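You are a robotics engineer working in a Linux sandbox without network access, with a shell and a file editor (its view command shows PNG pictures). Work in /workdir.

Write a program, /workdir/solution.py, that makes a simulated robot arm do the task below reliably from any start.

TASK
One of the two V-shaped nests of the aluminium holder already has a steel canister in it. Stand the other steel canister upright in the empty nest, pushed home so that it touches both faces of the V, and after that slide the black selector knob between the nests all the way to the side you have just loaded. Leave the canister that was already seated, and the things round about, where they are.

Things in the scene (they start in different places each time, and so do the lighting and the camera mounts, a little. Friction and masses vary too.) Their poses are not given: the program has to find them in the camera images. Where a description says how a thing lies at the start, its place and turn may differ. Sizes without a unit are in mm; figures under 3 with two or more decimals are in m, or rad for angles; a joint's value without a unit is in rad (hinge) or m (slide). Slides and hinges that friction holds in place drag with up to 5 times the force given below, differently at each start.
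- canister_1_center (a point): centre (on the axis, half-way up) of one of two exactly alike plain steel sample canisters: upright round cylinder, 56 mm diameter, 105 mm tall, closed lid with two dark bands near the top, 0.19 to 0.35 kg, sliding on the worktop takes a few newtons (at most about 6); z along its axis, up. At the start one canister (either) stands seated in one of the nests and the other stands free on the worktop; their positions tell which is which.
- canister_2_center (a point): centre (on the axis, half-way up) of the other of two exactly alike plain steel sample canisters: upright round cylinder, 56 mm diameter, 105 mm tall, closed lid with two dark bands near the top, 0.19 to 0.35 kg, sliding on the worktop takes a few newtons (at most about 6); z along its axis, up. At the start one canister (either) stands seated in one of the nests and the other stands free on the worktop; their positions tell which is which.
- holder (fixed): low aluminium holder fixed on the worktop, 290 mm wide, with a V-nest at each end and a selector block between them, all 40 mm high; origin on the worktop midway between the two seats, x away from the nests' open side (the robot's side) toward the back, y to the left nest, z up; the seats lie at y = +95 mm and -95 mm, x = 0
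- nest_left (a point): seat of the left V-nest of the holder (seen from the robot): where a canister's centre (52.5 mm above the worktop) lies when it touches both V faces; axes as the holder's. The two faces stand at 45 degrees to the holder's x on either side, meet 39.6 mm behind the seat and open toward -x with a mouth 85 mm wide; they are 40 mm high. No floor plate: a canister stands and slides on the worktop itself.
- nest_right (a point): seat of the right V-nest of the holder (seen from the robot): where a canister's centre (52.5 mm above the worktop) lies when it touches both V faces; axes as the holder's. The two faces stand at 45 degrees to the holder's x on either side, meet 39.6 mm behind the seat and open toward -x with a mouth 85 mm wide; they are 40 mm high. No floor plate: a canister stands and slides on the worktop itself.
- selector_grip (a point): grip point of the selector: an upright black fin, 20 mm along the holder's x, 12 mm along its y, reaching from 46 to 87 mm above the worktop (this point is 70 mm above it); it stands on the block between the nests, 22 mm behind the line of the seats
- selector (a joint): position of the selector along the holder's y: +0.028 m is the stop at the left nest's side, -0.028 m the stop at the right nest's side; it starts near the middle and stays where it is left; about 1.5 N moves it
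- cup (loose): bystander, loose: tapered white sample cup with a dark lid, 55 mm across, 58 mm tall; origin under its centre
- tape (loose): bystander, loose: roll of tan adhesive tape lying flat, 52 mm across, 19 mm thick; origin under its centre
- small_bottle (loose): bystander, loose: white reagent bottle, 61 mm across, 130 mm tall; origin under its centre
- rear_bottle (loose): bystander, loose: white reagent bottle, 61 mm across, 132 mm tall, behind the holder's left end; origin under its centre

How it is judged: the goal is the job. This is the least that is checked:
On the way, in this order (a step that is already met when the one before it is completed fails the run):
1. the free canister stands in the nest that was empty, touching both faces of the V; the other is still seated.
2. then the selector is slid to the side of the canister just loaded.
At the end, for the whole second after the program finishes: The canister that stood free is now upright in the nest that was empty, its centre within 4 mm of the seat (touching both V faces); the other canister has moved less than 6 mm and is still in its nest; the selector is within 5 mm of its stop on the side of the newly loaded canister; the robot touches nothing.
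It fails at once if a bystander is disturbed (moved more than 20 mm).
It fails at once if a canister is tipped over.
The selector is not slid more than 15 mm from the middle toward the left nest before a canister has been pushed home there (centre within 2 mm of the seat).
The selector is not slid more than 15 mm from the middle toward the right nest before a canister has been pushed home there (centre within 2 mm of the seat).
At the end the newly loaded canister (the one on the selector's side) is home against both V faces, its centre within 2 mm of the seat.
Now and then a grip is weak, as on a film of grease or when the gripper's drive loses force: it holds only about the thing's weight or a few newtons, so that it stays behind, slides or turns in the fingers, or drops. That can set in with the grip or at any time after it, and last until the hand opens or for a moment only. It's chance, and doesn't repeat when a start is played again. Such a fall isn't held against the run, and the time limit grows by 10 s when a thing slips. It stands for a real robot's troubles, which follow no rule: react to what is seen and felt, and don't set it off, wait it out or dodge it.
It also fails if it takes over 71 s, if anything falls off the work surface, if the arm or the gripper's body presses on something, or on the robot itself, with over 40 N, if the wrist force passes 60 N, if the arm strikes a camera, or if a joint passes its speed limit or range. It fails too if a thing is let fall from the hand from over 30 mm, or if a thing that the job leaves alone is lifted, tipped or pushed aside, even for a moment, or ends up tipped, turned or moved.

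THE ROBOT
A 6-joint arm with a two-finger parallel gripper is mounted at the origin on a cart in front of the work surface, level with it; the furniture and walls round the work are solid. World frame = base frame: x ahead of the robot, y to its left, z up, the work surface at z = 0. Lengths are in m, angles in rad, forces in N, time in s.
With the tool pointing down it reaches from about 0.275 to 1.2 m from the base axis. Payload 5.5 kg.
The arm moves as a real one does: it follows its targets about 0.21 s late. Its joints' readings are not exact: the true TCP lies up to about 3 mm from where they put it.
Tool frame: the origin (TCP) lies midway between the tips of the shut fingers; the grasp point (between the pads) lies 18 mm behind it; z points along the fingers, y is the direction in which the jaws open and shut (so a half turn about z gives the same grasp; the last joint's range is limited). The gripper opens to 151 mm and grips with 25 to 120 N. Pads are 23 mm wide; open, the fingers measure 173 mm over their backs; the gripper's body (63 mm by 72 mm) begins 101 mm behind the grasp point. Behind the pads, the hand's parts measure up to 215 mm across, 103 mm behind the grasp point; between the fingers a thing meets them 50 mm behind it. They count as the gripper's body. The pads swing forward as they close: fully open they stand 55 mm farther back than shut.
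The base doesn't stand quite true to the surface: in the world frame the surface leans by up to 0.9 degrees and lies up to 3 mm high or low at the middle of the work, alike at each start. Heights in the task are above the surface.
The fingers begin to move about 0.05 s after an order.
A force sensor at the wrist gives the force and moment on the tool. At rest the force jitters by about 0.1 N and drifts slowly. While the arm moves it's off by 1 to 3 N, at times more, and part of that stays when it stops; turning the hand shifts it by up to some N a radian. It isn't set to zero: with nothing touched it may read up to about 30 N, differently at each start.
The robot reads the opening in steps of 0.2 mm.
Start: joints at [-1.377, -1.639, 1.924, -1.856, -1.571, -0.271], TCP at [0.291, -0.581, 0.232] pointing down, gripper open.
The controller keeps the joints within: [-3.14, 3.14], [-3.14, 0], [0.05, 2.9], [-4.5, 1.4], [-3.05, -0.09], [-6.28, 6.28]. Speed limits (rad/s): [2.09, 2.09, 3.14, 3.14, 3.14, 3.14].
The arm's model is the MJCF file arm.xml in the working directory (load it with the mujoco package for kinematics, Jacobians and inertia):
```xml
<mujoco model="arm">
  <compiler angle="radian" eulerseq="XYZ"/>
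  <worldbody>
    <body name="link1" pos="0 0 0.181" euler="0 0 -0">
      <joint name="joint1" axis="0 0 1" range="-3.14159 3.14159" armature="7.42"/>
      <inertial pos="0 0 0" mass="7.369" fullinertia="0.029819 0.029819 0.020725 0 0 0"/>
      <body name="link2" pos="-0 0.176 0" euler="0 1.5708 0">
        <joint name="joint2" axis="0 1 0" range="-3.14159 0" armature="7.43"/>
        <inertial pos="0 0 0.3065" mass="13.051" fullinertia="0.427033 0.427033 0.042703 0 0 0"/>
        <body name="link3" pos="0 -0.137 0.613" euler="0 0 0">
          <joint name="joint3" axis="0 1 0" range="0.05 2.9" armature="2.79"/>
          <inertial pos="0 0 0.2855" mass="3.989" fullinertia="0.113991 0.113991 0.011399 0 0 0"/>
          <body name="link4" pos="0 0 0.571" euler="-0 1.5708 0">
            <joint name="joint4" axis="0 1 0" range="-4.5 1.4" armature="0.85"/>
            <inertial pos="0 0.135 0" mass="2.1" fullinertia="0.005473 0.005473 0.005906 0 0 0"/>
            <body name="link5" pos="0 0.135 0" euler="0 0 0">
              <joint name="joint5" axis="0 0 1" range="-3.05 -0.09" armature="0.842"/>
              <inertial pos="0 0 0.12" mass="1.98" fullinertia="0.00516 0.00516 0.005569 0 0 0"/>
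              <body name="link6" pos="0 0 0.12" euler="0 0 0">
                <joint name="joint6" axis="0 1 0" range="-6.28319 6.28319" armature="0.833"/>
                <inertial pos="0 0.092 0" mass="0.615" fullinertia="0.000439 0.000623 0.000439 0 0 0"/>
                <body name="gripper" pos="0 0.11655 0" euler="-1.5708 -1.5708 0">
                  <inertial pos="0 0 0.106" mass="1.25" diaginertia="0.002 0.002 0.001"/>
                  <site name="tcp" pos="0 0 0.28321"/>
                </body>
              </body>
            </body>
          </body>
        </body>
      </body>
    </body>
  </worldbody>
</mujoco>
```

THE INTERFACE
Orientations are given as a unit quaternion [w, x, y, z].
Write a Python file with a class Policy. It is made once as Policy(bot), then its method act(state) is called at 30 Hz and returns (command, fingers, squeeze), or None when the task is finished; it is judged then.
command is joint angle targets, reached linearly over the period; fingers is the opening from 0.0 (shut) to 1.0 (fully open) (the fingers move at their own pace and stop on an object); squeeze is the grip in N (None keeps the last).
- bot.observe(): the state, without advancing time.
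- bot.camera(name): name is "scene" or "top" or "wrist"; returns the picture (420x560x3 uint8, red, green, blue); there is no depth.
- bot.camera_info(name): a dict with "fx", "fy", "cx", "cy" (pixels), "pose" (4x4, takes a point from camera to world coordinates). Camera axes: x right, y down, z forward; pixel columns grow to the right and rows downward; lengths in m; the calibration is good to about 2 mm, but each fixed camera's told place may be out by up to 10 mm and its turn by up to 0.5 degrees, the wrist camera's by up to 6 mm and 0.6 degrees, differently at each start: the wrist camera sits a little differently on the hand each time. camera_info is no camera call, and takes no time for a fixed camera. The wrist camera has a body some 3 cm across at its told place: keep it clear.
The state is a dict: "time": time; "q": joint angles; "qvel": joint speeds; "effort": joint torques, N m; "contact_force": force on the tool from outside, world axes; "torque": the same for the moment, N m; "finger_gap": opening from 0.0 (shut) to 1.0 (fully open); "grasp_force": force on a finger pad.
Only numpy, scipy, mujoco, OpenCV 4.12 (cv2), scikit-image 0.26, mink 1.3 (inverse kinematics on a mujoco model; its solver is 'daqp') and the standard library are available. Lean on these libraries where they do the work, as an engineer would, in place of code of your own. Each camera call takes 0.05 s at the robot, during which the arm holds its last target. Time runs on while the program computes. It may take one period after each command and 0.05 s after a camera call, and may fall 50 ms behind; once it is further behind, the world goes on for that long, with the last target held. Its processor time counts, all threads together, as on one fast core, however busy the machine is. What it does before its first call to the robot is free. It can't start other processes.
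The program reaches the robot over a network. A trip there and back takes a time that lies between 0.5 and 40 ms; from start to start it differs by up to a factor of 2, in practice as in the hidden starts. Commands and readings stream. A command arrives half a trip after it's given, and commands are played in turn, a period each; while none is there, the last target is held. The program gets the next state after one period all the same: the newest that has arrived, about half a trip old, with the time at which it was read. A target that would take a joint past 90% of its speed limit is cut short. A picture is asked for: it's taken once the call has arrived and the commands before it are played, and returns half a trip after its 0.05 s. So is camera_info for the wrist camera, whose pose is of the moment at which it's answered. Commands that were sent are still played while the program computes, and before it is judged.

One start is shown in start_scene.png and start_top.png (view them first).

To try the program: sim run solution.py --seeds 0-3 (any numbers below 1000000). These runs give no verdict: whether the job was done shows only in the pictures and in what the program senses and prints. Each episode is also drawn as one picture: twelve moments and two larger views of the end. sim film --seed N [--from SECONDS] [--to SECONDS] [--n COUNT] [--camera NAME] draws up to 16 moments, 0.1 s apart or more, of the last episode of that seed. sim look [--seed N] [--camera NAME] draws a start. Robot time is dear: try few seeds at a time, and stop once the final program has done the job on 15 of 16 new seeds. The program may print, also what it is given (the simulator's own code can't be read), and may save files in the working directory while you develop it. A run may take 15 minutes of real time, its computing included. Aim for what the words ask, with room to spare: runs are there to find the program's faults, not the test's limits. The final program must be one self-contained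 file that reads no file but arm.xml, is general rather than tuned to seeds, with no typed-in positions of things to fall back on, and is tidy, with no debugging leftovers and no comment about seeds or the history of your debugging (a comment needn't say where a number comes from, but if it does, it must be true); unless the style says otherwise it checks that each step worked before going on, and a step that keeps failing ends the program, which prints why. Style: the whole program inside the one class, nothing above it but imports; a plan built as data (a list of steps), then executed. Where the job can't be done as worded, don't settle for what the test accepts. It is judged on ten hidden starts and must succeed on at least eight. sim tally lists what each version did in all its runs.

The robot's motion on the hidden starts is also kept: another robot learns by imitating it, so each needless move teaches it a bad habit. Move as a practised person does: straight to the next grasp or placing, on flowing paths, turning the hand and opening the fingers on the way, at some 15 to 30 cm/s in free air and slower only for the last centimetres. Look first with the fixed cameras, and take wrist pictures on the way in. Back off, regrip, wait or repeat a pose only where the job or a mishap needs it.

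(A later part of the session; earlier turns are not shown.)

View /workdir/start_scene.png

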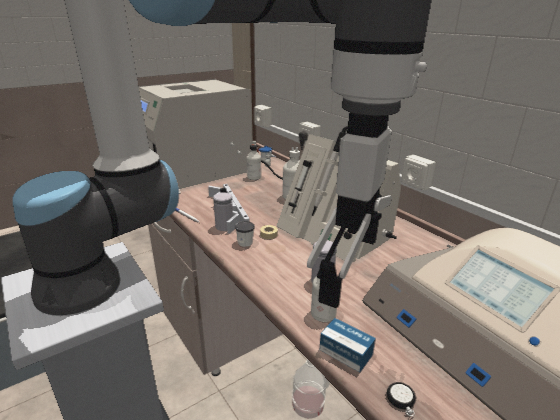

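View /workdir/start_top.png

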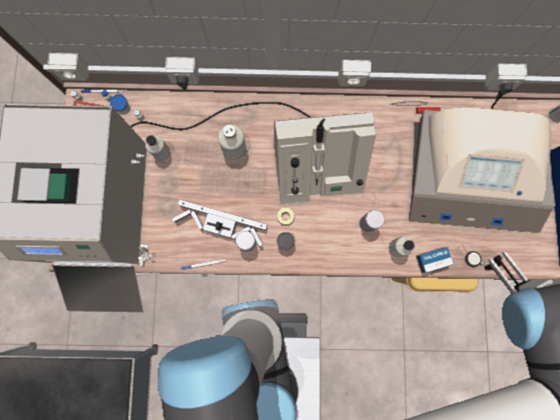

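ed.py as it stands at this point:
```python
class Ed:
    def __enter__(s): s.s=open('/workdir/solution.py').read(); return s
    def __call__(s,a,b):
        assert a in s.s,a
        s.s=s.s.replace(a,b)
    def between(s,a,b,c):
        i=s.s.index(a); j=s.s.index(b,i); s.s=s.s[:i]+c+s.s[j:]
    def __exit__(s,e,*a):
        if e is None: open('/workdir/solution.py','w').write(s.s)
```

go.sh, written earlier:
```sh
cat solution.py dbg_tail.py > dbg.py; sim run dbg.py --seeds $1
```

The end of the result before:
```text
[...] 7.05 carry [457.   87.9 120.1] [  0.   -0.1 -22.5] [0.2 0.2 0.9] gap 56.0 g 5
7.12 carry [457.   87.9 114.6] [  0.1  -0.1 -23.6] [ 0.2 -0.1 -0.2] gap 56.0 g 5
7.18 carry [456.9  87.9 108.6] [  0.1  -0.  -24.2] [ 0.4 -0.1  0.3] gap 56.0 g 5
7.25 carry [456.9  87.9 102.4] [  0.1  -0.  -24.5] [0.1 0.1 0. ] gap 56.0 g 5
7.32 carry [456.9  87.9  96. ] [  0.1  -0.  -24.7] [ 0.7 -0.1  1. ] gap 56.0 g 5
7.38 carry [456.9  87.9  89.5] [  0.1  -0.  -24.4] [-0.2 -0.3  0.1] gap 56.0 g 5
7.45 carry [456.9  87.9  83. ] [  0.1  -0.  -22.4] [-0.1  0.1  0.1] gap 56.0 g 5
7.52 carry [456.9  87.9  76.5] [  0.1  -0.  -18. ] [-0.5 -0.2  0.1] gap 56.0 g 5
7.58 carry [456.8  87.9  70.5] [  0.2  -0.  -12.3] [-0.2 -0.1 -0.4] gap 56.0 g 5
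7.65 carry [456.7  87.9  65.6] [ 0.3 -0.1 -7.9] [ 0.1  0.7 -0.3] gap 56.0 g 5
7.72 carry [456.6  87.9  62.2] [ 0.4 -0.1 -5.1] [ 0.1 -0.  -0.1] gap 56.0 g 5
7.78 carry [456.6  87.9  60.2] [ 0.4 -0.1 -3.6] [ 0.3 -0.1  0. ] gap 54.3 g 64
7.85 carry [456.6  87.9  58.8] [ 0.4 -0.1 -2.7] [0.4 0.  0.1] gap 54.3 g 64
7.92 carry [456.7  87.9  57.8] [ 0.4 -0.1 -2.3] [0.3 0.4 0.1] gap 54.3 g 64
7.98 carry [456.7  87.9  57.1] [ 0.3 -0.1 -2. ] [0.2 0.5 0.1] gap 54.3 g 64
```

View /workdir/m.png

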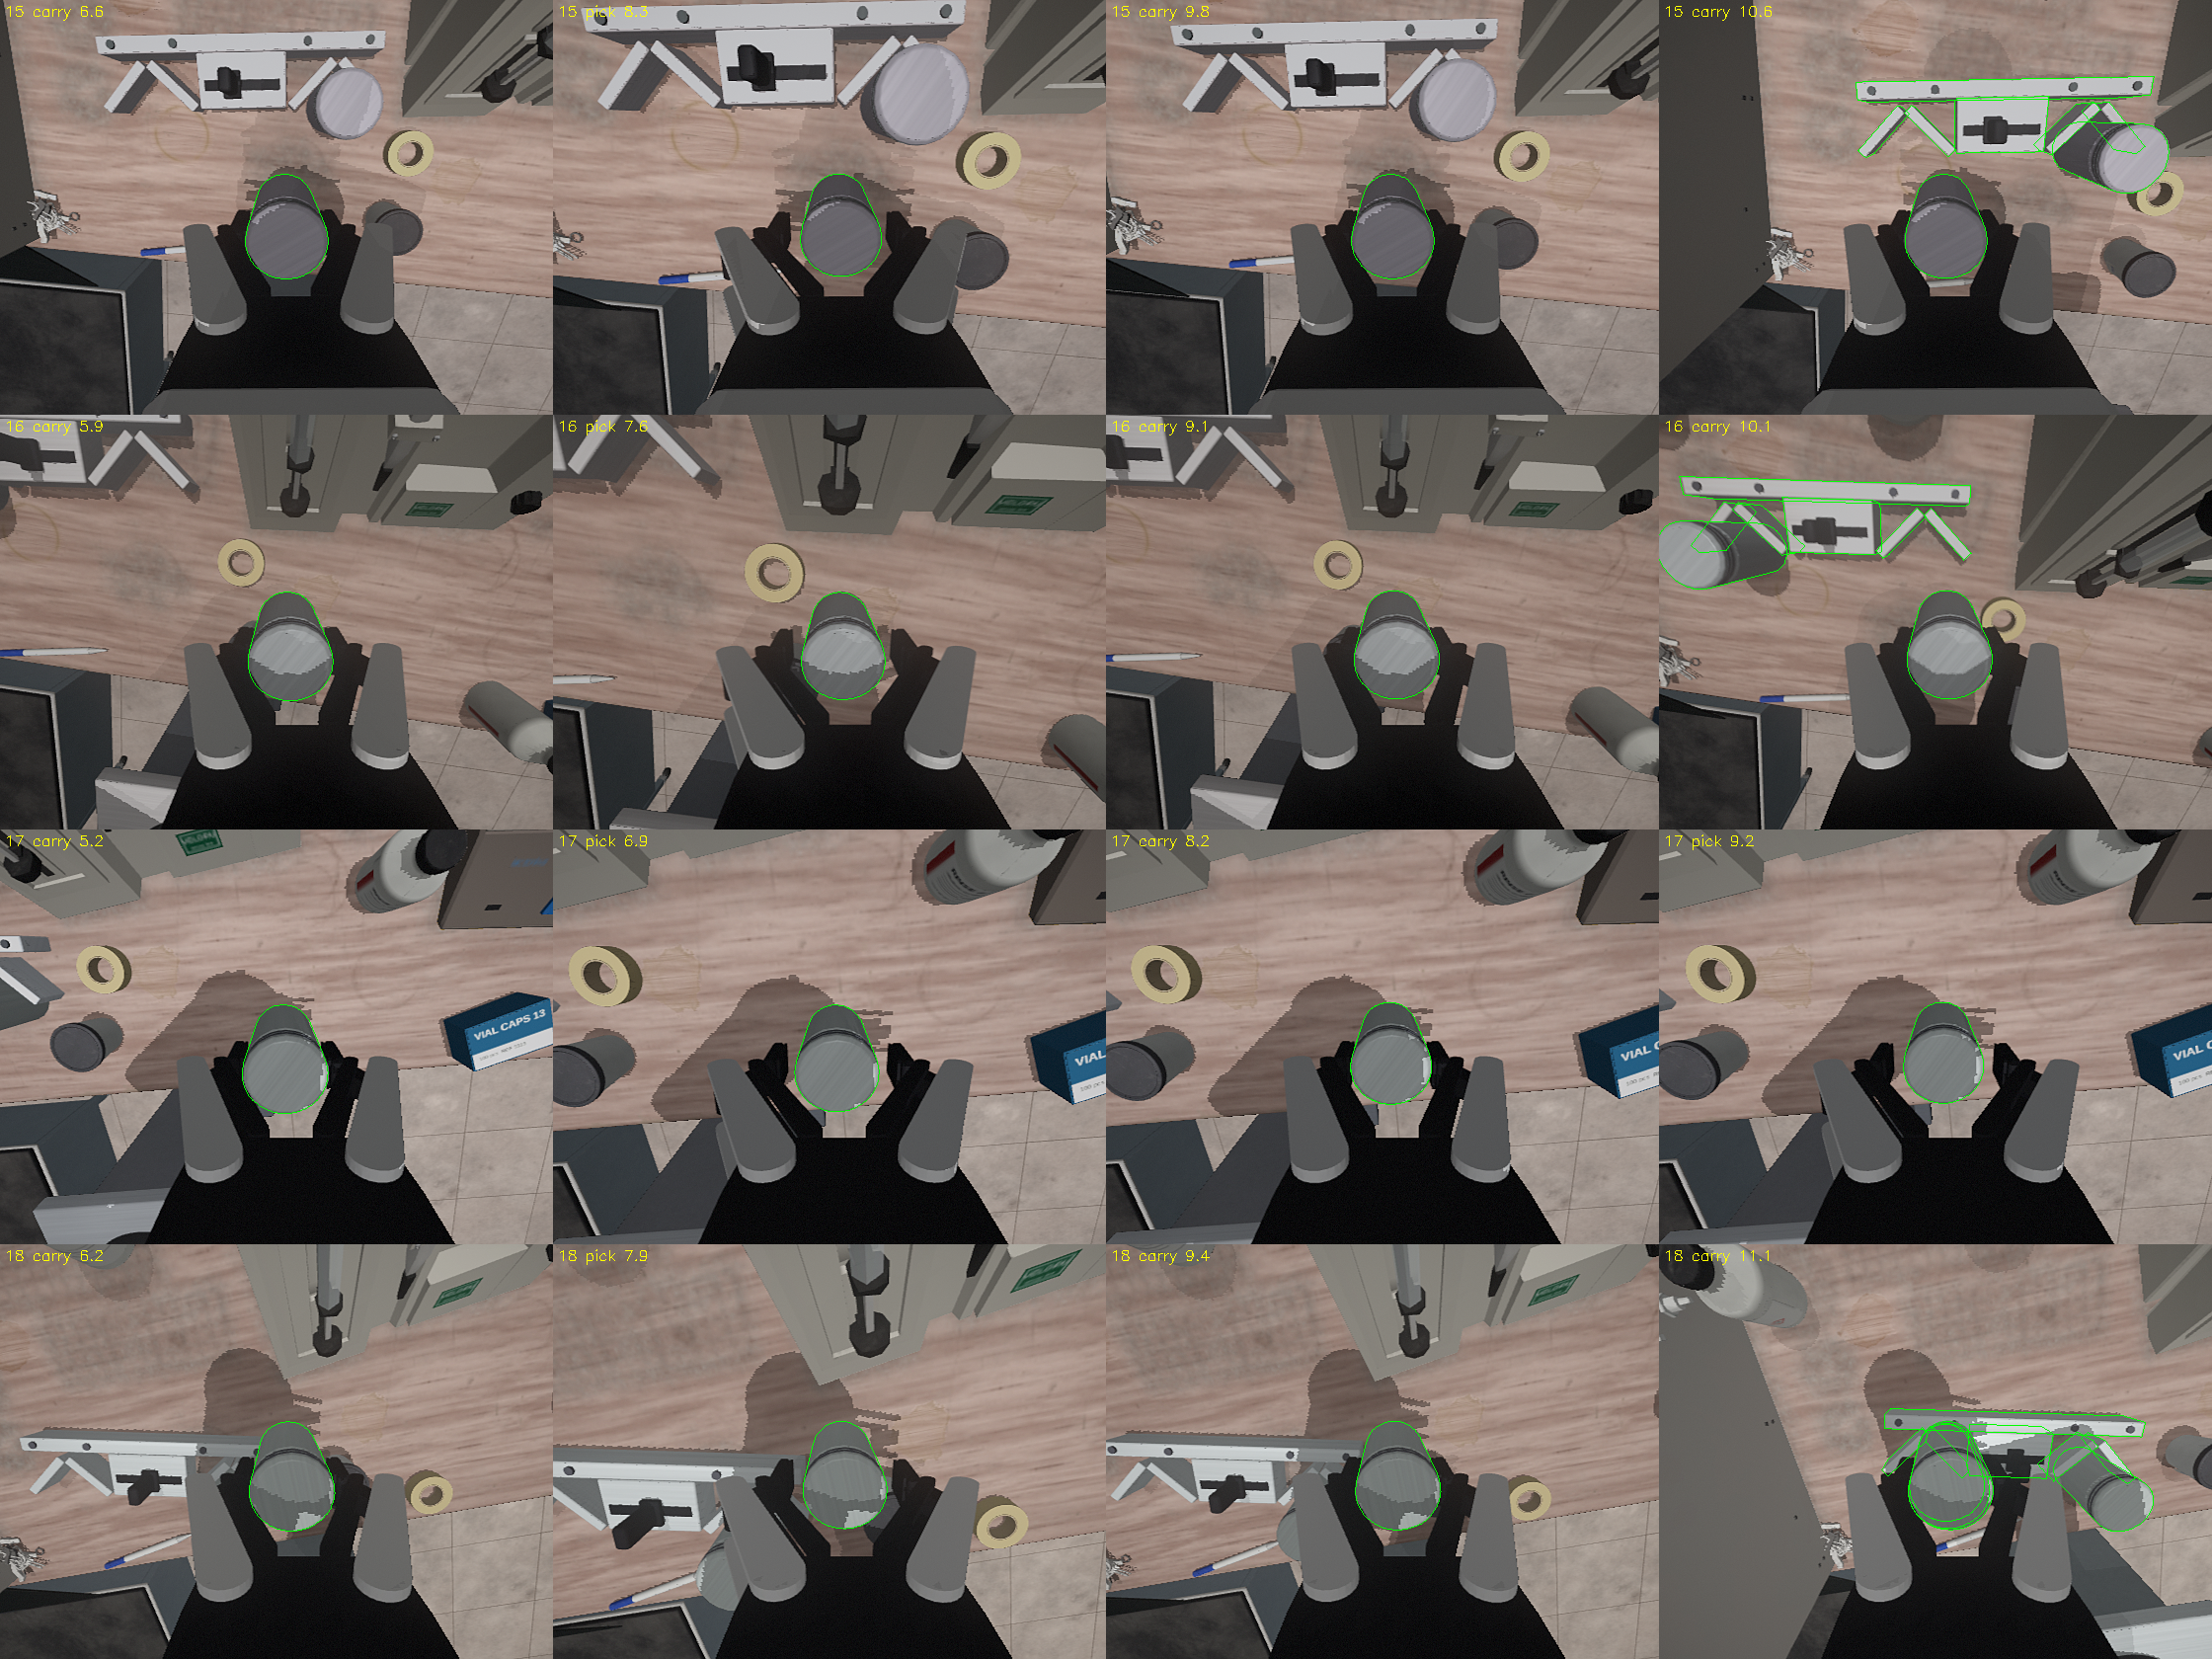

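```bash
cd /workdir; python - <<'E'
from ed import Ed
with Ed() as r:
    r('''        room = np.minimum(self.maps["low"], self.maps["tall"] - 0.02) - self.RADIUS
        spots = self.cells[(room > 0.008) & (self.cells[..., 0] > self.front_edge + 0.04)] + self.map_shift
''','''        margins = {"low": 0.012, "cup": 0.030, "fin": 0.030, "tall": 0.045}
        clear = np.all([self.maps[name] > self.RADIUS + margin for name, margin in margins.items()], axis=0)
        spots = self.cells[clear & (self.cells[..., 0] > self.front_edge + 0.04)] + self.map_shift
''')
    r("else 0.35) * lead","else 0.5) * lead")
    r('''< self.STANDOFF:
            return
''','''< self.STANDOFF:
            self.move(self.goal() + [0, 0, 0.002, 0], 0.02, ramp=0.1)
            yield from self.follow()
            yield from self.arrive(0.0008)
            return
''')
    r('''        if not self.holder_seen_close:
            self.holder[:2] += seen[:2] - self.canister[:2]
            self.map_shift += seen[:2] - self.canister[:2]
''','''        if not self.map_shift.any():
            # The top camera's error is much the same for everything that it saw.
            self.map_shift = seen[:2] - self.canister[:2]
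            self.holder[:2] += self.map_shift
''')
    r('''        cell, half, best = 2 * self.CELL, 35, -np.inf
''','''        solids = self.holder_model()
        cell, half, best = 2 * self.CELL, 35, -np.inf
''')
    r('''            for solid in self.holder_solids:
                corners''','''            for solid in solids:
                corners''')
    r('self.fit(top, self.holder_solids, guess','self.fit(top, solids, guess')
    r("self.holder_solids = self.holder_model() + [","self.holder_solids = solids + [")
    r("        self.holder_solids = self.holder_model()\n","")
    r('''        spots = spots[np.linalg.norm(spots - self.on_holder(0, -self.side * self.SEAT_Y)[:2], axis=1) > 0.05]
        scores = self.canister_scores(top, spots)
''','''        scores = self.canister_scores(top, spots) if len(spots) else np.zeros(1)
''')
    r('''        spots = spots[np.linalg.norm(spots - self.on_holder(0, -self.side * self.SEAT_Y)[:2], axis=1) > 0.05]
        return spots[''','''        return spots[''')
    r('''        return np.clip(rise / 0.1, 0, 1).mean(1) * np.clip(np.percentile(lid, 15, axis=1) / around / 0.8, 0, 1)''',
'''        lightness = np.clip(np.percentile(lid, 15, axis=1) / around / 0.8, 0, 1)
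        free = np.linalg.norm(spots - self.loaded_nest()[:2], axis=1) > 0.05
        return np.clip(rise / 0.1, 0, 1).mean(1) * lightness * free''')
    r("like an upright canister: its outline, and a lid that isn't dark.","like the free canister: its outline, and a lid that isn't dark.")
    r("self.cells - self.on_holder(0, -self.side * self.SEAT_Y)[:2]","self.cells - self.loaded_nest()[:2]")
    r("    def above_nest(","""    def loaded_nest(self):
        return self.on_holder(0, -self.side * self.SEAT_Y)

    def above_nest(""")
E
cat solution.py; awk 'length>120' solution.py
```

```bash
cd /workdir; for s in 134 126 155 146 111; do sh go.sh $s | grep -v '1 run'; done; (cat solution.py dbg_tail.py; cat <<'E'

Dbg=Policy
class Policy(Dbg):
    def act(s,st):
        n=sum(m.startswith('pick') for m in s.marks)
        s.HOME_IF_FELT=0.0016 if n>1 else 0
        return super().act(st)
E
) > inj.py; sim run inj.py --seeds 148
```

```text
import cv2
import mink
import mujoco
import numpy as np
from scipy import ndimage
from scipy.optimize import least_squares
from scipy.spatial.transform import Rotation


class Policy:
    """Stands the free canister in the empty V-nest, then slides the selector to that side.

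    A hand pose is (x, y, z, yaw) of the TCP, pointing down; yaw is the heading of the tool's
    x axis, on which the wrist camera sits. The pose of a thing is (x, y, z, yaw, pitch, roll)
    of its foot. Steps are generators that yield once per control period and raise
    RuntimeError when their check fails.
    """

    RATE = 30
    TRIES = 4
    EXPOSURE = 0.05

    # The things
    RADIUS, HEIGHT = 0.028, 0.105
    HOLDER_HEIGHT, SEAT_Y, APEX_X = 0.040, 0.095, 0.0396
    FIN_X, FIN_HALF, FIN_TOP, FIN_STOP = 0.022, 0.006, 0.087, 0.028
    CUP_HEIGHT, BOTTLE_HEIGHT = 0.058, 0.132

    # The hand
    FULL_GAP, FINGER, OPEN_SETBACK, TIP_HALF_WIDTH = 0.151, 0.011, 0.055, 0.009
    LINK_MARGIN, HAND_HALF_DEPTH = 0.035, 0.025
    STIFFNESS = 60000.0
    PICK_GAP, RELEASE_GAP, SQUEEZE = 0.086, 0.070, 60.0

    # The motion; heights are of the TCP above the worktop
    GRASP_Z, PUSH_Z, CLEAR_Z, HOVER_Z = 0.053, 0.066, 0.125, 0.200
    TRAVEL, LOADED, CLIMB = 0.27, 0.22, 0.18
    STANDOFF, HEADROOM, LANDING = 0.009, 0.016, 0.0035
    SEAT_FORCE, TOUCH_FORCE, BUMP_FORCE = 6.0, 4.5, 30.0
    HOME_IF_FELT, HOME_IF_ONLY_SEEN, SLIDE_LIMIT = 0.0016, 0.0012, 0.006

    # The map of the work area
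    CELL = 0.0025
    MAP_X, MAP_Y = (0.25, 0.85), (-0.60, 0.55)

    def __init__(self, bot):
        self.bot = bot
        self.arm = mink.Configuration(mujoco.MjModel.from_xml_path("arm.xml"))
        self.tcp_task = mink.FrameTask("tcp", "site", position_cost=1.0, orientation_cost=1.0)
        self.canister_solid = self.canister_model((0, 0))
        self.cells = np.stack(np.meshgrid(np.arange(*self.MAP_X, self.CELL),
                                          np.arange(*self.MAP_Y, self.CELL), indexing="ij"), -1)

        self.state = bot.observe()
        self.joints = self.state["q"]
        tool = self.tool_frame(self.joints)
        self.hand_eye = np.linalg.inv(tool) @ bot.camera_info("wrist")["pose"]
        self.lenses = {name: bot.camera_info(name) for name in ("top", "wrist")}
        self.target = np.append(tool[:3, 3], np.arctan2(tool[1, 0], tool[0, 0]))
        self.queue = np.zeros((0, 4))
        self.gap = self.FULL_GAP
        self.force_zero = self.state["contact_force"]
        self.holding = False
        self.slide = 0.0
        self.canister_known = False
        self.holder_seen_close = False

        # Each step: name, action, what to do if it fails, and the step to go on from then.
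        self.plan = [
            ("survey", self.survey, self.pause, "survey"),
            ("pick", self.pick, self.find_canister_again, "pick"),
            ("carry", self.carry, self.find_canister_again, "pick"),
            ("seat", self.seat, self.find_canister_again, "pick"),
            ("check seat", self.leave_and_check, self.find_canister_again, "pick"),
            ("slide selector", self.slide_selector, self.clear_selector, "slide selector"),
        ]
        self.routine = self.execute()

    # ---------------------------------------------------------------- running the plan

    def act(self, state):
        self.state = state
        try:
            next(self.routine)
        except StopIteration:
            return None
        if len(self.queue):
            self.target, self.queue = self.target + self.queue[0], self.queue[1:]
        self.joints = self.solve_ik(self.target)
        return self.joints, self.gap / self.FULL_GAP, self.SQUEEZE

    def execute(self):
        names = [step[0] for step in self.plan]
        failures = dict.fromkeys(names, 0)
        index = 0
        while index < len(self.plan):
            name, action, recover, resume = self.plan[index]
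            try:
                yield from action()
                index += 1
            except RuntimeError as fault:
                print(f"{self.state['time']:.1f} s: '{name}' failed: {fault}")
                failures[name] += 1
                try:
                    yield from recover()
                except RuntimeError as worse:
                    print(f"Stopping, no recovery from '{name}': {worse}")
                    return
                if failures[name] >= self.TRIES:
                    print(f"Stopping: '{name}' failed {self.TRIES} times.")
                    return
                index = names.index(resume)
        print("Done: the canister is home and the selector is on its side.")

    # ---------------------------------------------------------------- the steps

    def survey(self):
        """Find everything with the top camera, and true up the wrist camera on the fingertips."""
        top = self.look("top")
        self.find_holder(top)
        self.find_free_canister(top)
        self.map_obstacles(top)
        self.calibrate_wrist_camera(self.look("wrist"))
        room = min(self.distance(name, self.nest()[None])[0] for name in ("cup", "tall")) - self.RADIUS
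        self.standoff = np.clip(room - 0.010, 0.004, self.STANDOFF)
        self.place_yaw = self.choose_yaw(self.nest(-self.standoff), self.RELEASE_GAP, self.holder[3])
        yield

    def pick(self):
        """Reach for the canister, correct the aim from a wrist picture on the way down, and grip."""
        self.gap = self.PICK_GAP
        yaw = self.target[3]
        if np.linalg.norm((self.goal() - self.canister[:4])[:2]) > 0.005:
            yaw = self.choose_yaw(self.canister, self.PICK_GAP, self.place_yaw)
            self.move(self.pose(self.canister, self.HOVER_Z, yaw), self.TRAVEL, ramp=0.6)
        self.move(self.pose(self.canister, self.GRASP_Z, yaw), self.CLIMB, ramp=0.5, overlap=0.45)
        yield from self.follow(until_left=0.75)
        yield from self.until(lambda: self.opening() > self.RELEASE_GAP)

        view = self.look("wrist")
        self.canister_known = False
        guess = self.canister.copy()
        guess[:2] = self.search_canister(view, guess, 0.03)
        seen, support = self.fit(view, [self.canister_solid], guess, "xyz")
        if support < 0.3 or abs(seen[2]) > 0.015:
            raise RuntimeError("the wrist camera does not see the canister")
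        if not self.map_shift.any():
            # The top camera's error is much the same for everything that it saw.
            self.map_shift = seen[:2] - self.canister[:2]
            self.holder[:2] += self.map_shift
        self.canister = seen
        self.amend(self.pose(seen, self.GRASP_Z, yaw))
        yield from self.follow()
        yield from self.arrive(0.006)

        self.gap = 0.0
        for _ in range(self.RATE):
            yield
            if self.state["grasp_force"] > 0.6 * self.SQUEEZE:
                break
        if abs(self.opening() - 2 * self.RADIUS) > 0.004:
            raise RuntimeError("the fingers did not close on the canister")
        self.holding = True

    def carry(self):
        """Bring the canister over the nest and down, a little short of the seat."""
        self.slide = 0.0
        if np.linalg.norm((self.canister - self.nest())[:2]) < self.STANDOFF:
            self.move(self.goal() + [0, 0, 0.002, 0], 0.02, ramp=0.1)
            yield from self.follow()
            yield from self.arrive(0.0008)
            return
        route, lift = self.choose_route(self.target[:2], self.nest(-self.standoff)[:2])
        path = np.linspace(self.goal() + [0, 0, lift, 0], self.above_nest(lift), len(route))
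        path[:, :2] = route
        self.move(path[0], self.CLIMB, ramp=0.35)
        rising = len(self.queue)
        self.move(path, self.LOADED, ramp=0.6, overlap=0.25)
        yield from self.haul(lift, until_left=(len(self.queue) - rising) / self.RATE)
        self.measure_slide(self.look("wrist"))
        if self.slide > self.SLIDE_LIMIT:
            raise RuntimeError("the canister is sliding out of the fingers")

        yield from self.haul(lift, until_left=0.35)
        self.sight_nest()
        self.amend(self.above_nest(lift))
        self.move(self.above_nest(self.LANDING), 0.15, ramp=0.45, overlap=0.12)
        yield from self.follow(until_left=0.6)
        self.sight_nest()
        self.amend(self.above_nest(self.LANDING))

    def seat(self):
        """Feel for the worktop, then slide in until both faces of the V push back."""
        yield from self.touch_down(2.5 * self.LANDING + self.slide)
        if self.tcp()[2] > self.above_nest(0.02)[2]:
            raise RuntimeError("the canister came down on something")

        normals = np.array([self.heading(self.holder[3] + turn) for turn in (np.pi / 4, -np.pi / 4)])
        pressed = 0
        for _ in range(4 * self.RATE):
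            yield
            self.check_grip()
            force = -normals @ self.force()
            pressed = pressed + 1 if force.min() > 0.7 * self.SEAT_FORCE else 0
            overrun = normals @ (self.tcp() - self.nest()[:3])
            self.felt_home = pressed >= 2
            if self.felt_home or overrun.min() > 0.002 or overrun.max() > 0.004:
                break
            to_go = normals @ (self.nest()[:3] - self.target[:3])
            speed = np.clip(1 - force / self.SEAT_FORCE, -1, 1) * np.clip(6 * to_go, 0.0035, 0.025)
            self.target[:3] += speed @ normals / self.RATE

    def leave_and_check(self):
        """Let go, go over to the selector, and from there see that the canister is home."""
        yield from self.release()
        self.rise(self.CLEAR_Z)
        self.move(self.beside_fin(0.0, self.CLEAR_Z), self.TRAVEL, ramp=0.45, overlap=0.2)
        yield from self.until(lambda: self.tcp()[2] > self.holder[2] + self.HEIGHT + 0.005)
        self.gap = 0.0
        yield from self.follow()
        view = self.sight_selector()
        seen, support = self.fit(view, [self.canister_solid], self.nest(), "xy")
        if support < 0.3:
            raise RuntimeError("no canister is seen standing in the nest")
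        self.canister, self.canister_known = seen, True
        miss = np.linalg.norm((seen - self.nest())[:2])
        if miss > (self.HOME_IF_FELT if self.felt_home else self.HOME_IF_ONLY_SEEN):
            raise RuntimeError(f"the canister stands {1000 * miss:.1f} mm from its seat")

    def slide_selector(self):
        """Push the fin to its stop with the back of the shut fingers."""
        along = self.side * self.heading(self.holder[3] + np.pi / 2)
        self.move(self.beside_fin(self.fin, self.PUSH_Z), 0.15, ramp=0.4)
        self.move(self.beside_fin(self.side * (self.FIN_STOP - 0.002), self.PUSH_Z, 0.0),
                  0.07, ramp=0.35, overlap=0.15)
        yield from self.follow()
        self.force_zero = self.state["contact_force"]
        yield from self.creep(along, 0.007, 0.007)
        self.move(self.goal() - np.append(0.007 * along, 0), 0.06, ramp=0.15)
        self.rise(self.CLEAR_Z, overlap=0.1)
        yield from self.follow()
        self.sight_selector()
        if self.side * self.fin < self.FIN_STOP - 0.0035:
            raise RuntimeError(f"the selector is only at {1000 * self.fin:.0f} mm")

    # ---------------------------------------------------------------- after a mishap

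    def pause(self):
        yield from self.until(lambda: False, 0.3)

    def find_canister_again(self):
        """Put the canister down if it is still in the hand; if it is lost, look where it stands."""
        self.halt()
        if self.holding and not self.dropped():
            try:
                yield from self.put_down()
            except RuntimeError as fault:
                print(f"While putting it down, {fault}")
                self.halt()
        if self.canister_known:
            return
        here = self.tcp()
        yield from self.release()
        for back, height in ((0.03, self.HOVER_Z), (0.10, 0.30)):
            self.rise(self.HOVER_Z)
            self.move(self.pose(here - [back, 0, 0], height, self.target[3], self.holder),
                      self.TRAVEL, ramp=0.4, overlap=0.4)
            yield from self.follow(guard=False)
            view = self.look("wrist")
            guess = np.append(self.search_canister(view, here, 0.09 + back), np.zeros(4))
            self.canister, support = self.fit(view, [self.canister_solid], guess, "xyz")
            if support > 0.45 and abs(self.canister[2]) < 0.012:
                return
        raise RuntimeError("no upright canister is in sight")

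    def put_down(self):
        """Stand the held canister on the nearest clear bit of worktop."""
        margins = {"low": 0.012, "cup": 0.030, "fin": 0.030, "tall": 0.045}
        clear = np.all([self.maps[name] > self.RADIUS + margin for name, margin in margins.items()], axis=0)
        spots = self.cells[clear & (self.cells[..., 0] > self.front_edge + 0.04)] + self.map_shift
        spot = spots[np.linalg.norm(spots - self.target[:2], axis=1).argmin()]
        if np.linalg.norm(spot - self.target[:2]) < 2 * self.CELL:
            spot = self.target[:2]
        self.move([*spot, self.target[2] + 0.003, self.target[3]], self.LOADED, ramp=0.2)
        yield from self.follow(guard=False)
        self.measure_slide(self.look("wrist"))
        foot = np.array([*spot, max(self.holder[2], self.canister[2]), 0, 0, 0])
        self.move(self.pose(foot, self.GRASP_Z + self.slide + self.LANDING, self.target[3]), 0.1, ramp=0.3)
        yield from self.touch_down(self.LANDING)
        yield from self.release()
        self.canister, self.canister_known = foot, True

    def clear_selector(self):
        self.halt()
        self.rise(self.CLEAR_Z)
        yield from self.follow(guard=False)
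        self.sight_selector()
        self.move(self.beside_fin(self.fin, self.CLEAR_Z), self.TRAVEL, ramp=0.35)

    # ---------------------------------------------------------------- places

    @staticmethod
    def heading(yaw):
        return np.array([np.cos(yaw), np.sin(yaw), 0.0])

    @staticmethod
    def place(pose, points):
        """Points of a thing's own frame, in the world."""
        return points @ Rotation.from_euler("ZYX", pose[3:]).as_matrix().T + pose[:3]

    @staticmethod
    def pose(spot, height, yaw, base=None):
        """Hand pose over a spot, at a height above the foot of base (by default the spot)."""
        return np.array([spot[0], spot[1], (spot if base is None else base)[2] + height, yaw])

    def on_holder(self, x, y):
        return np.append(self.place(self.holder, np.array([x, y, 0.0])), self.holder[3:])

    def nest(self, x=0.0):
        return self.on_holder(x, self.side * self.SEAT_Y)

    def loaded_nest(self):
        return self.on_holder(0, -self.side * self.SEAT_Y)

    def above_nest(self, lift):
        return self.pose(self.nest(-self.standoff), self.GRASP_Z + self.slide + lift, self.place_yaw)

    def beside_fin(self, fin, height, clearance=0.008):
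        y = fin - self.side * (self.FIN_HALF + self.FINGER + clearance)
< truncated lines 330-503 >
...range(-120, 61, 3))
        ahead = np.stack([np.cos(yaws), np.sin(yaws)], -1)[:, None]
        across = ahead[..., ::-1] * [-1, 1]
        x, y = np.meshgrid(np.linspace(-1, 1, 3) * self.HAND_HALF_DEPTH,
                           np.linspace(-1, 1, 9) * (gap / 2 + self.LINK_MARGIN))
        hand = spot[:2] + x.reshape(-1, 1) * ahead + y.reshape(-1, 1) * across
        camera = spot[:2] + self.hand_eye[0, 3] * ahead
        lack = (np.maximum(0, 0.020 - self.distance("tall", hand))
                + 0.3 * np.maximum(0, 0.005 - self.distance("cup", hand)))
        lack = lack.sum(1) + np.maximum(0, 0.025 - self.distance("big", camera[:, 0]))
        return yaws[np.argmin(lack + 0.008 * (yaws - preferred) ** 2)]

    def choose_route(self, start, end):
        """The best of a fan of smooth curves, and how high the canister must ride on it."""
        t = np.linspace(0, 1, 40)
        chord = end - start
        weights = np.stack(np.meshgrid(np.linspace(-0.4, 0.4, 17), np.linspace(-0.15, 0.15, 7),
                                       np.linspace(-0.06, 0.06, 5)), -1).reshape(-1, 3)
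        bows = weights @ np.sin(np.pi * np.outer([1, 2, 3], t))
        routes = start + t[:, None] * chord + bows[..., None] * [-chord[1], chord[0]]
        room = {name: self.distance(name, routes) - self.RADIUS for name in self.maps}

        heights = {"cup": self.CUP_HEIGHT, "fin": self.FIN_TOP, "tall": self.BOTTLE_HEIGHT}
        under = np.max([height * (room[name].min(1) < 0.014) for name, height in heights.items()], axis=0)
        lift = np.maximum(under, self.HOLDER_HEIGHT) + self.HEADROOM
        length = np.linalg.norm(np.diff(routes, axis=1), axis=-1).sum(1)
        lack = (np.maximum(0, 0.045 - room["tall"]) + np.maximum(0, 0.055 - room["big"])
                + np.maximum(0, self.front_edge + self.map_shift[0] + 0.04 - routes[..., 0]))
        overflown = np.clip(1 - room["low"] / 0.015, 0, 1)
        bends = weights ** 2 @ [0, 2, 10]
        best = np.argmin(length * (1 + bends + (3000 * lack ** 2 + 0.5 * overflown).mean(1)) + 3 * lift)
        return routes[best], lift[best]

    # ---------------------------------------------------------------- seeing

    @staticmethod
    def prism(outline, heights):
        return np.array([(x, y, z) for z in heights for x, y in outline])

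    def canister_model(self, centre):
        """A canister, with the bevel round its lid."""
        angles = np.linspace(0, 2 * np.pi, 32, endpoint=False)
        circle = np.c_[np.cos(angles), np.sin(angles)]
        return np.vstack([self.prism(centre + self.RADIUS * circle, [0, 0.095]),
                          self.prism(centre + 0.0277 * circle, [0.102]),
                          self.prism(centre + 0.0250 * circle, [self.HEIGHT])])

    def holder_model(self):
        """Convex parts of the holder: back bar, selector block and the four walls of the nests."""
        outlines = [[(front, -half), (back, -half), (back, half), (front, half)]
                    for front, back, half in ((0.0525, 0.0683, 0.140), (0.0003, 0.0525, 0.044))]
        for y in (self.SEAT_Y, -self.SEAT_Y):
            for wing in (1, -1):
                apex = np.array([self.APEX_X, y])
                face, wall = np.array([[-0.060, 0.060 * wing], [0.010, 0.010 * wing]]) / np.sqrt(2)
                outlines.append([apex, apex + face, apex + face + wall, apex + wall])
        return [self.prism(outline, [0, self.HOLDER_HEIGHT]) for outline in outlines]

    def look(self, name):
        """A picture with its pose. Redness tells the wood from grey things, in shadow too."""
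        before = self.state
        red, green, blue = cv2.split(self.bot.camera(name).astype(np.float32) + 5)
        self.state = self.bot.observe()
        light = (red + green + blue) / 3
        view = dict(self.lenses[name], light=light, red=np.maximum((red - green) / light, -0.03))
        if name == "wrist":
            share = 1 - self.EXPOSURE / max(self.state["time"] - before["time"], self.EXPOSURE)
            tool = self.tool_frame(before["q"] + share * (self.state["q"] - before["q"]))
            view.update(pose=tool @ self.hand_eye, tcp=tool[:3, 3])
        else:
            yellow = (green - blue) / light
            redness = self.flatten(view, view["red"], 0)
            wood = redness > np.percentile(redness, 65)
            view["solid"] = (view["red"] < 0.6 * np.median(redness[wood])).astype(np.float32)
            view["yellow"] = (yellow > np.median(self.flatten(view, yellow, 0)[wood]) + 0.13).astype(np.float32)
        return view

    @staticmethod
    def project(view, points):
        seen = (points - view["pose"][:3, 3]) @ view["pose"][:3, :3]
        return seen[..., :2] / seen[..., 2:] * [view["fx"], view["fy"]] + [view["cx"], view["cy"]]

    @staticmethod
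    def sample(image, pixels):
        pixels = pixels.astype(np.float32)
        return cv2.remap(image, pixels, None, cv2.INTER_LINEAR, borderMode=cv2.BORDER_REPLICATE)

    def flatten(self, view, image, z):
        """The image as a map of the level plane at height z."""
        return self.sample(image, self.project(view, np.dstack([self.cells, np.full(self.cells.shape[:2], z)])))

    def outline(self, view, solids, pose):
        """Points on the silhouettes of convex solids (own frame), and their outward image normals."""
        points, normals = [], []
        for solid in solids:
            pixels = self.project(view, self.place(pose, solid))
            hull = cv2.convexHull(pixels.astype(np.float32), returnPoints=False).ravel()
            following = np.roll(hull, -1)
            edges = pixels[following] - pixels[hull]
            lengths = np.linalg.norm(edges, axis=1)
            ends = np.cumsum(lengths)
            marks = np.arange(1.0, ends[-1], 3.0)
            edge = np.searchsorted(ends, marks)
            back = ((ends[edge] - marks) / lengths[edge])[:, None]
            points.append(solid[hull[edge]] * back + solid[following[edge]] * (1 - back))
            normals.append(edges[edge, ::-1] * [1, -1] / lengths[edge, None])
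        return np.vstack(points), np.vstack(normals)

    def fit(self, view, solids, pose, freedom, reaches=(6, 3, 2)):
        """Pull a model's silhouette onto the edges between grey and wood.

        Returns the pose and the share of the silhouette that such edges bear out.
        """
        free = {"xy": [0, 1], "xyz": [0, 1, 2], "level": [0, 1, 3], "all": [0, 1, 2, 3, 4, 5]}[freedom]
        spread = np.array([0.02, 0.02, 0.005, 0.1, 0.01, 0.01])[free]
        prior, pose = pose[free], pose.copy()
        for reach in reaches:
            points, normals = self.outline(view, solids, pose)
            pixels = self.project(view, self.place(pose, points))
            offsets = np.arange(-reach - 2, reach + 2.1, 0.5)
            profiles = self.sample(view["red"], pixels[:, None] + offsets[:, None] * normals[:, None])
            rise = ndimage.correlate1d(profiles, np.array([-1, -1, -1, -1, 0, 1, 1, 1, 1]) / 4, axis=1)[:, 4:-4]
            best = rise.argmax(1)
            rows = np.flatnonzero((rise.max(1) > 0.055) & (best > 0) & (best < rise.shape[1] - 1))
            if len(rows) < 10:
                return pose, 0.0
            left, peak, right = (rise[rows, best[rows] + shift] for shift in (-1, 0, 1))
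            shift = offsets[best[rows] + 4] + 0.25 * (left - right) / np.minimum(left - 2 * peak + right, -1e-6)
            edges = pixels[rows] + shift[:, None] * normals[rows]

            def misfit(values):
                pose[free] = values
                gaps = self.project(view, self.place(pose, points[rows])) - edges
                return np.append((gaps * normals[rows]).sum(1), 0.5 * (values - prior) / spread)

            result = least_squares(misfit, pose[free], loss="soft_l1", f_scale=0.4, x_scale=spread,
                                   ftol=1e-3, max_nfev=8)
            pose[free] = result.x
        return pose, np.sum(np.abs(result.fun[:len(rows)]) < 0.8) / len(points)

    def find_holder(self, top):
        """Find the holder, and which of its nests is empty."""
        plan_view = cv2.resize(self.flatten(top, top["solid"], 0.03), None, fx=0.5, fy=0.5, interpolation=cv2.INTER_AREA)
        solids = self.holder_model()
        cell, half, best = 2 * self.CELL, 35, -np.inf
        for yaw in np.radians(np.arange(-60, 61, 3)):
            shape = np.zeros((2 * half + 1,) * 2, np.float32)
            for solid in solids:
                corners = self.place(np.array([0, 0, 0, yaw, 0, 0]), solid[:4])[:, 1::-1] / cell + half
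                cv2.fillConvexPoly(shape, (corners * 16).astype(np.int32), 1.0, shift=4)
            halo = cv2.dilate(shape, np.ones((5, 5), np.uint8)) - shape
            score = cv2.filter2D(plan_view, -1, shape / shape.sum() - halo / halo.sum())
            if score.max() > best:
                best = score.max()
                row, column = np.unravel_index(score.argmax(), score.shape)
                guess = np.array([*self.cells[2 * row, 2 * column], 0, yaw, 0, 0])
        self.holder, support = self.fit(top, solids, guess, "level", (3, 2, 2))
        if support < 0.25:
            raise RuntimeError("the holder is not in the top picture")

        lid = np.array([(x, y, self.HEIGHT) for x in np.linspace(-0.02, 0, 5) for y in np.linspace(-0.012, 0.012, 5)])
        filled = {}
        for side in (1, -1):
            points = self.place(self.on_holder(0, side * self.SEAT_Y), lid)
            filled[side] = self.sample(top["solid"], self.project(top, points[None])).mean()
        self.side = min(filled, key=filled.get)
        if filled[-self.side] - filled[self.side] < 0.2:
            raise RuntimeError("cannot tell which nest is empty")
        self.holder_solids = solids + [self.canister_model((0, -self.side * self.SEAT_Y))]

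    def canister_scores(self, view, spots):
        """How much each spot looks like the free canister: its outline, and a lid that isn't dark."""
        angles = np.linspace(0, 2 * np.pi, 24, endpoint=False)
        rays = np.c_[np.cos(angles), np.sin(angles)]
        far_side = (spots - view["pose"][:2, 3]) @ rays.T > 0

        def ring(image, radius, z):
            points = np.dstack([spots[:, None] + radius * rays, np.broadcast_to(z, far_side.shape)])
            return self.sample(view[image], self.project(view, points))

        rim = far_side * self.HEIGHT
        rise = ring("red", self.RADIUS + 0.004, rim) - ring("red", self.RADIUS - 0.004, rim)
        lid = np.hstack([ring("light", share * self.RADIUS, self.HEIGHT) for share in (0.3, 0.7)])
        around = np.median(ring("light", self.RADIUS + 0.008, rim), axis=1)
        lightness = np.clip(np.percentile(lid, 15, axis=1) / around / 0.8, 0, 1)
        free = np.linalg.norm(spots - self.loaded_nest()[:2], axis=1) > 0.05
        return np.clip(rise / 0.1, 0, 1).mean(1) * lightness * free

    def find_free_canister(self, top):
        width = ndimage.distance_transform_edt(self.flatten(top, top["solid"], self.HEIGHT / 2) > 0.5) * self.CELL
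        spots = self.cells[(width > 0.018) & (width < 0.036)]
        scores = self.canister_scores(top, spots) if len(spots) else np.zeros(1)
        if scores.max() < 0.4:
            raise RuntimeError("the free canister is not in the top picture")
        guess = np.append(spots[scores.argmax()], np.zeros(4))
        self.canister, _ = self.fit(top, [self.canister_solid], guess, "xy", (2, 2))

    def search_canister(self, view, around, reach):
        steps = np.arange(-reach, reach + 1e-6, 0.003)
        spots = around[:2] + np.stack(np.meshgrid(steps, steps), -1).reshape(-1, 2)
        return spots[self.canister_scores(view, spots).argmax()]

    def locate_holder(self, view):
        reaches = (5, 3, 2) if self.holder_seen_close else (12, 6, 3, 2)
        pose, support = self.fit(view, self.holder_solids, self.holder, "all", reaches)
        if support < 0.15:
            raise RuntimeError("the wrist camera does not see the holder")
        self.holder, self.holder_seen_close = pose, True

    def sight_nest(self):
        view = self.look("wrist")
        self.locate_holder(view)
        self.measure_slide(view)

    def sight_selector(self):
        view = self.look("wrist")
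        self.locate_holder(view)
        self.fin = self.find_fin(view)
        return view

    def measure_slide(self, view):
        """How far the canister has slid down between the pads; kept as it was if not seen well."""
        foot = np.append(view["tcp"] - [0, 0, self.GRASP_Z], np.zeros(3))
        for guess in (0.0, 0.012, 0.026):
            seen, support = self.fit(view, [self.canister_solid], foot - [0, 0, guess, 0, 0, 0], "xyz", (6, 2))
            if support > 0.56:
                self.slide = max(foot[2] - seen[2], -0.002)
                return

    def find_fin(self, view):
        """The selector's position: where its black foot shows against the block, behind the slot."""
        positions = np.arange(-0.031, 0.0311, 0.0005)

        def shade(offsets):
            strip = np.array([(self.FIN_X + x, y, 0.046) for x in (0.009, 0.011) for y in offsets])
            points = strip + positions[:, None, None] * [0, 1, 0]
            return np.log(self.sample(view["light"], self.project(view, self.place(self.holder, points)))).mean(1)

        return positions[np.argmax(shade([-0.011, -0.0098, 0.0098, 0.011]) - 2 * shade(np.linspace(-0.008, 0.008, 9)))]

    def calibrate_wrist_camera(self, view):
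        """Shift the told camera so that the inner corners of the open fingertips are where it sees them."""
        tips = np.array([(self.TIP_HALF_WIDTH, y * self.FULL_GAP / 2, -self.OPEN_SETBACK) for y in (-1, 1)])
        in_hand = dict(view, pose=self.hand_eye.copy())
        shade = np.log(view["light"])
        corners = []
        for (u, v), outward in zip(self.project(in_hand, tips).round().astype(int), (-1, 1)):
            patch = shade[v - 26:v + 27, u - 26:u + 27][:, ::outward]
            means = cv2.blur(patch, (6, 6), anchor=(0, 0))
            inside = means[6:-6, 6:-6]
            contrast = np.minimum(means[:-12, 6:-6], means[6:-6, :-12]) + 0.5 * (means[:-12, 6:-6] + means[6:-6, :-12]) - 2 * inside
            row, column = np.unravel_index(contrast.argmax(), contrast.shape)
            corners.append((u + outward * (column - 20.5), v + row - 20.5))

        def misfit(position):
            in_hand["pose"][:3, 3] = position
            return (self.project(in_hand, tips) - corners).ravel()

        result = least_squares(misfit, self.hand_eye[:3, 3])
        if np.abs(result.fun).max() < 2.5 and np.linalg.norm(result.x - self.hand_eye[:3, 3]) < 0.011:
            self.hand_eye[:3, 3] = result.x
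        plan_view = cv2.resize(self.flatten(top, top["solid"], 0.03), None, fx=0.5, fy=0.5, interpolation=cv2.INTER_AREA)
            contrast = np.minimum(means[:-12, 6:-6], means[6:-6, :-12]) + 0.5 * (means[:-12, 6:-6] + means[6:-6, :-12]) - 2 * inside
```

```text
seed 134: ran (16.12 s, 0.23 s of it while the program computed)
  peaks (forces smoothed over 0.04 s; joint_speed as a share of its limit): {'wrist_N': 19.36, 'joint_speed': 0.44}
  printed:
    Done: the canister is home and the selector is on its side.
    survey@0.0 pick@0.4 carry@3.2 seat@8.0 check seat@9.8 slide selector@11.8 side 1 fin 0.028 miss [0.2  0.38]
    log 19
seed 134 drawn, picture: /workdir/pics/film_29_134.png
seed 126: ran (16.75 s, 0.23 s of it while the program computed)
  peaks (forces smoothed over 0.04 s; joint_speed as a share of its limit): {'wrist_N': 17.03, 'joint_speed': 0.25}
  printed:
    Done: the canister is home and the selector is on its side.
    survey@0.0 pick@0.4 carry@4.1 seat@8.4 check seat@10.8 slide selector@12.5 side 1 fin 0.028 miss [-0.12  0.04]
    log 20
seed 126 drawn, picture: /workdir/pics/film_30_126.png
seed 155: stopped at 7.39 s: the force at the wrist passed 60 N (7.39 s, 0.23 s of it while the program computed)
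  peaks (forces smoothed over 0.04 s; joint_speed as a share of its limit): {'wrist_N': 62.75, 'joint_speed': 0.26}
  printed:
    7.3 s: 'seat' failed: the canister came down on something
seed 155 drawn, picture: /workdir/pics/film_31_155.png
seed 146: ran (16.37 s, 0.24 s of it while the program computed)
  peaks (forces smoothed over 0.04 s; joint_speed as a share of its limit): {'wrist_N': 21.29, 'joint_speed': 0.35}
  printed:
    Done: the canister is home and the selector is on its side.
    survey@0.0 pick@0.4 carry@3.6 seat@8.1 check seat@10.2 slide selector@12.0 side 1 fin 0.0275 miss [-0.46 -0.93]
    log 21
seed 146 drawn, picture: /workdir/pics/film_32_146.png
seed 111: ran (15.0 s, 0.23 s of it while the program computed)
  peaks (forces smoothed over 0.04 s; joint_speed as a share of its limit): {'wrist_N': 19.72, 'joint_speed': 0.23}
  printed:
    Done: the canister is home and the selector is on its side.
    survey@0.0 pick@0.4 carry@4.1 seat@7.3 check seat@9.2 slide selector@10.8 side -1 fin -0.028 miss [-0.68 -1.08]
    log 22
seed 111 drawn, picture: /workdir/pics/film_33_111.png
seed 148: ran (21.0 s, 0.24 s of it while the program computed)
  peaks (forces smoothed over 0.04 s; joint_speed as a share of its limit): {'wrist_N': 18.57, 'joint_speed': 0.3}
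  printed:
    11.5 s: 'check seat' failed: the canister stands 0.7 mm from its seat
    Done: the canister is home and the selector is on its side.
    survey@0.0 pick@0.4 carry@4.7 seat@7.7 check seat@9.9 pick@11.5 carry@13.9 seat@14.3 check seat@15.1 slide selector@16.7 side 1 fin 0.028 miss [-0.7   0.23]
    log 23
seed 148 drawn, picture: /workdir/pics/film_34_148.png
1 run
```

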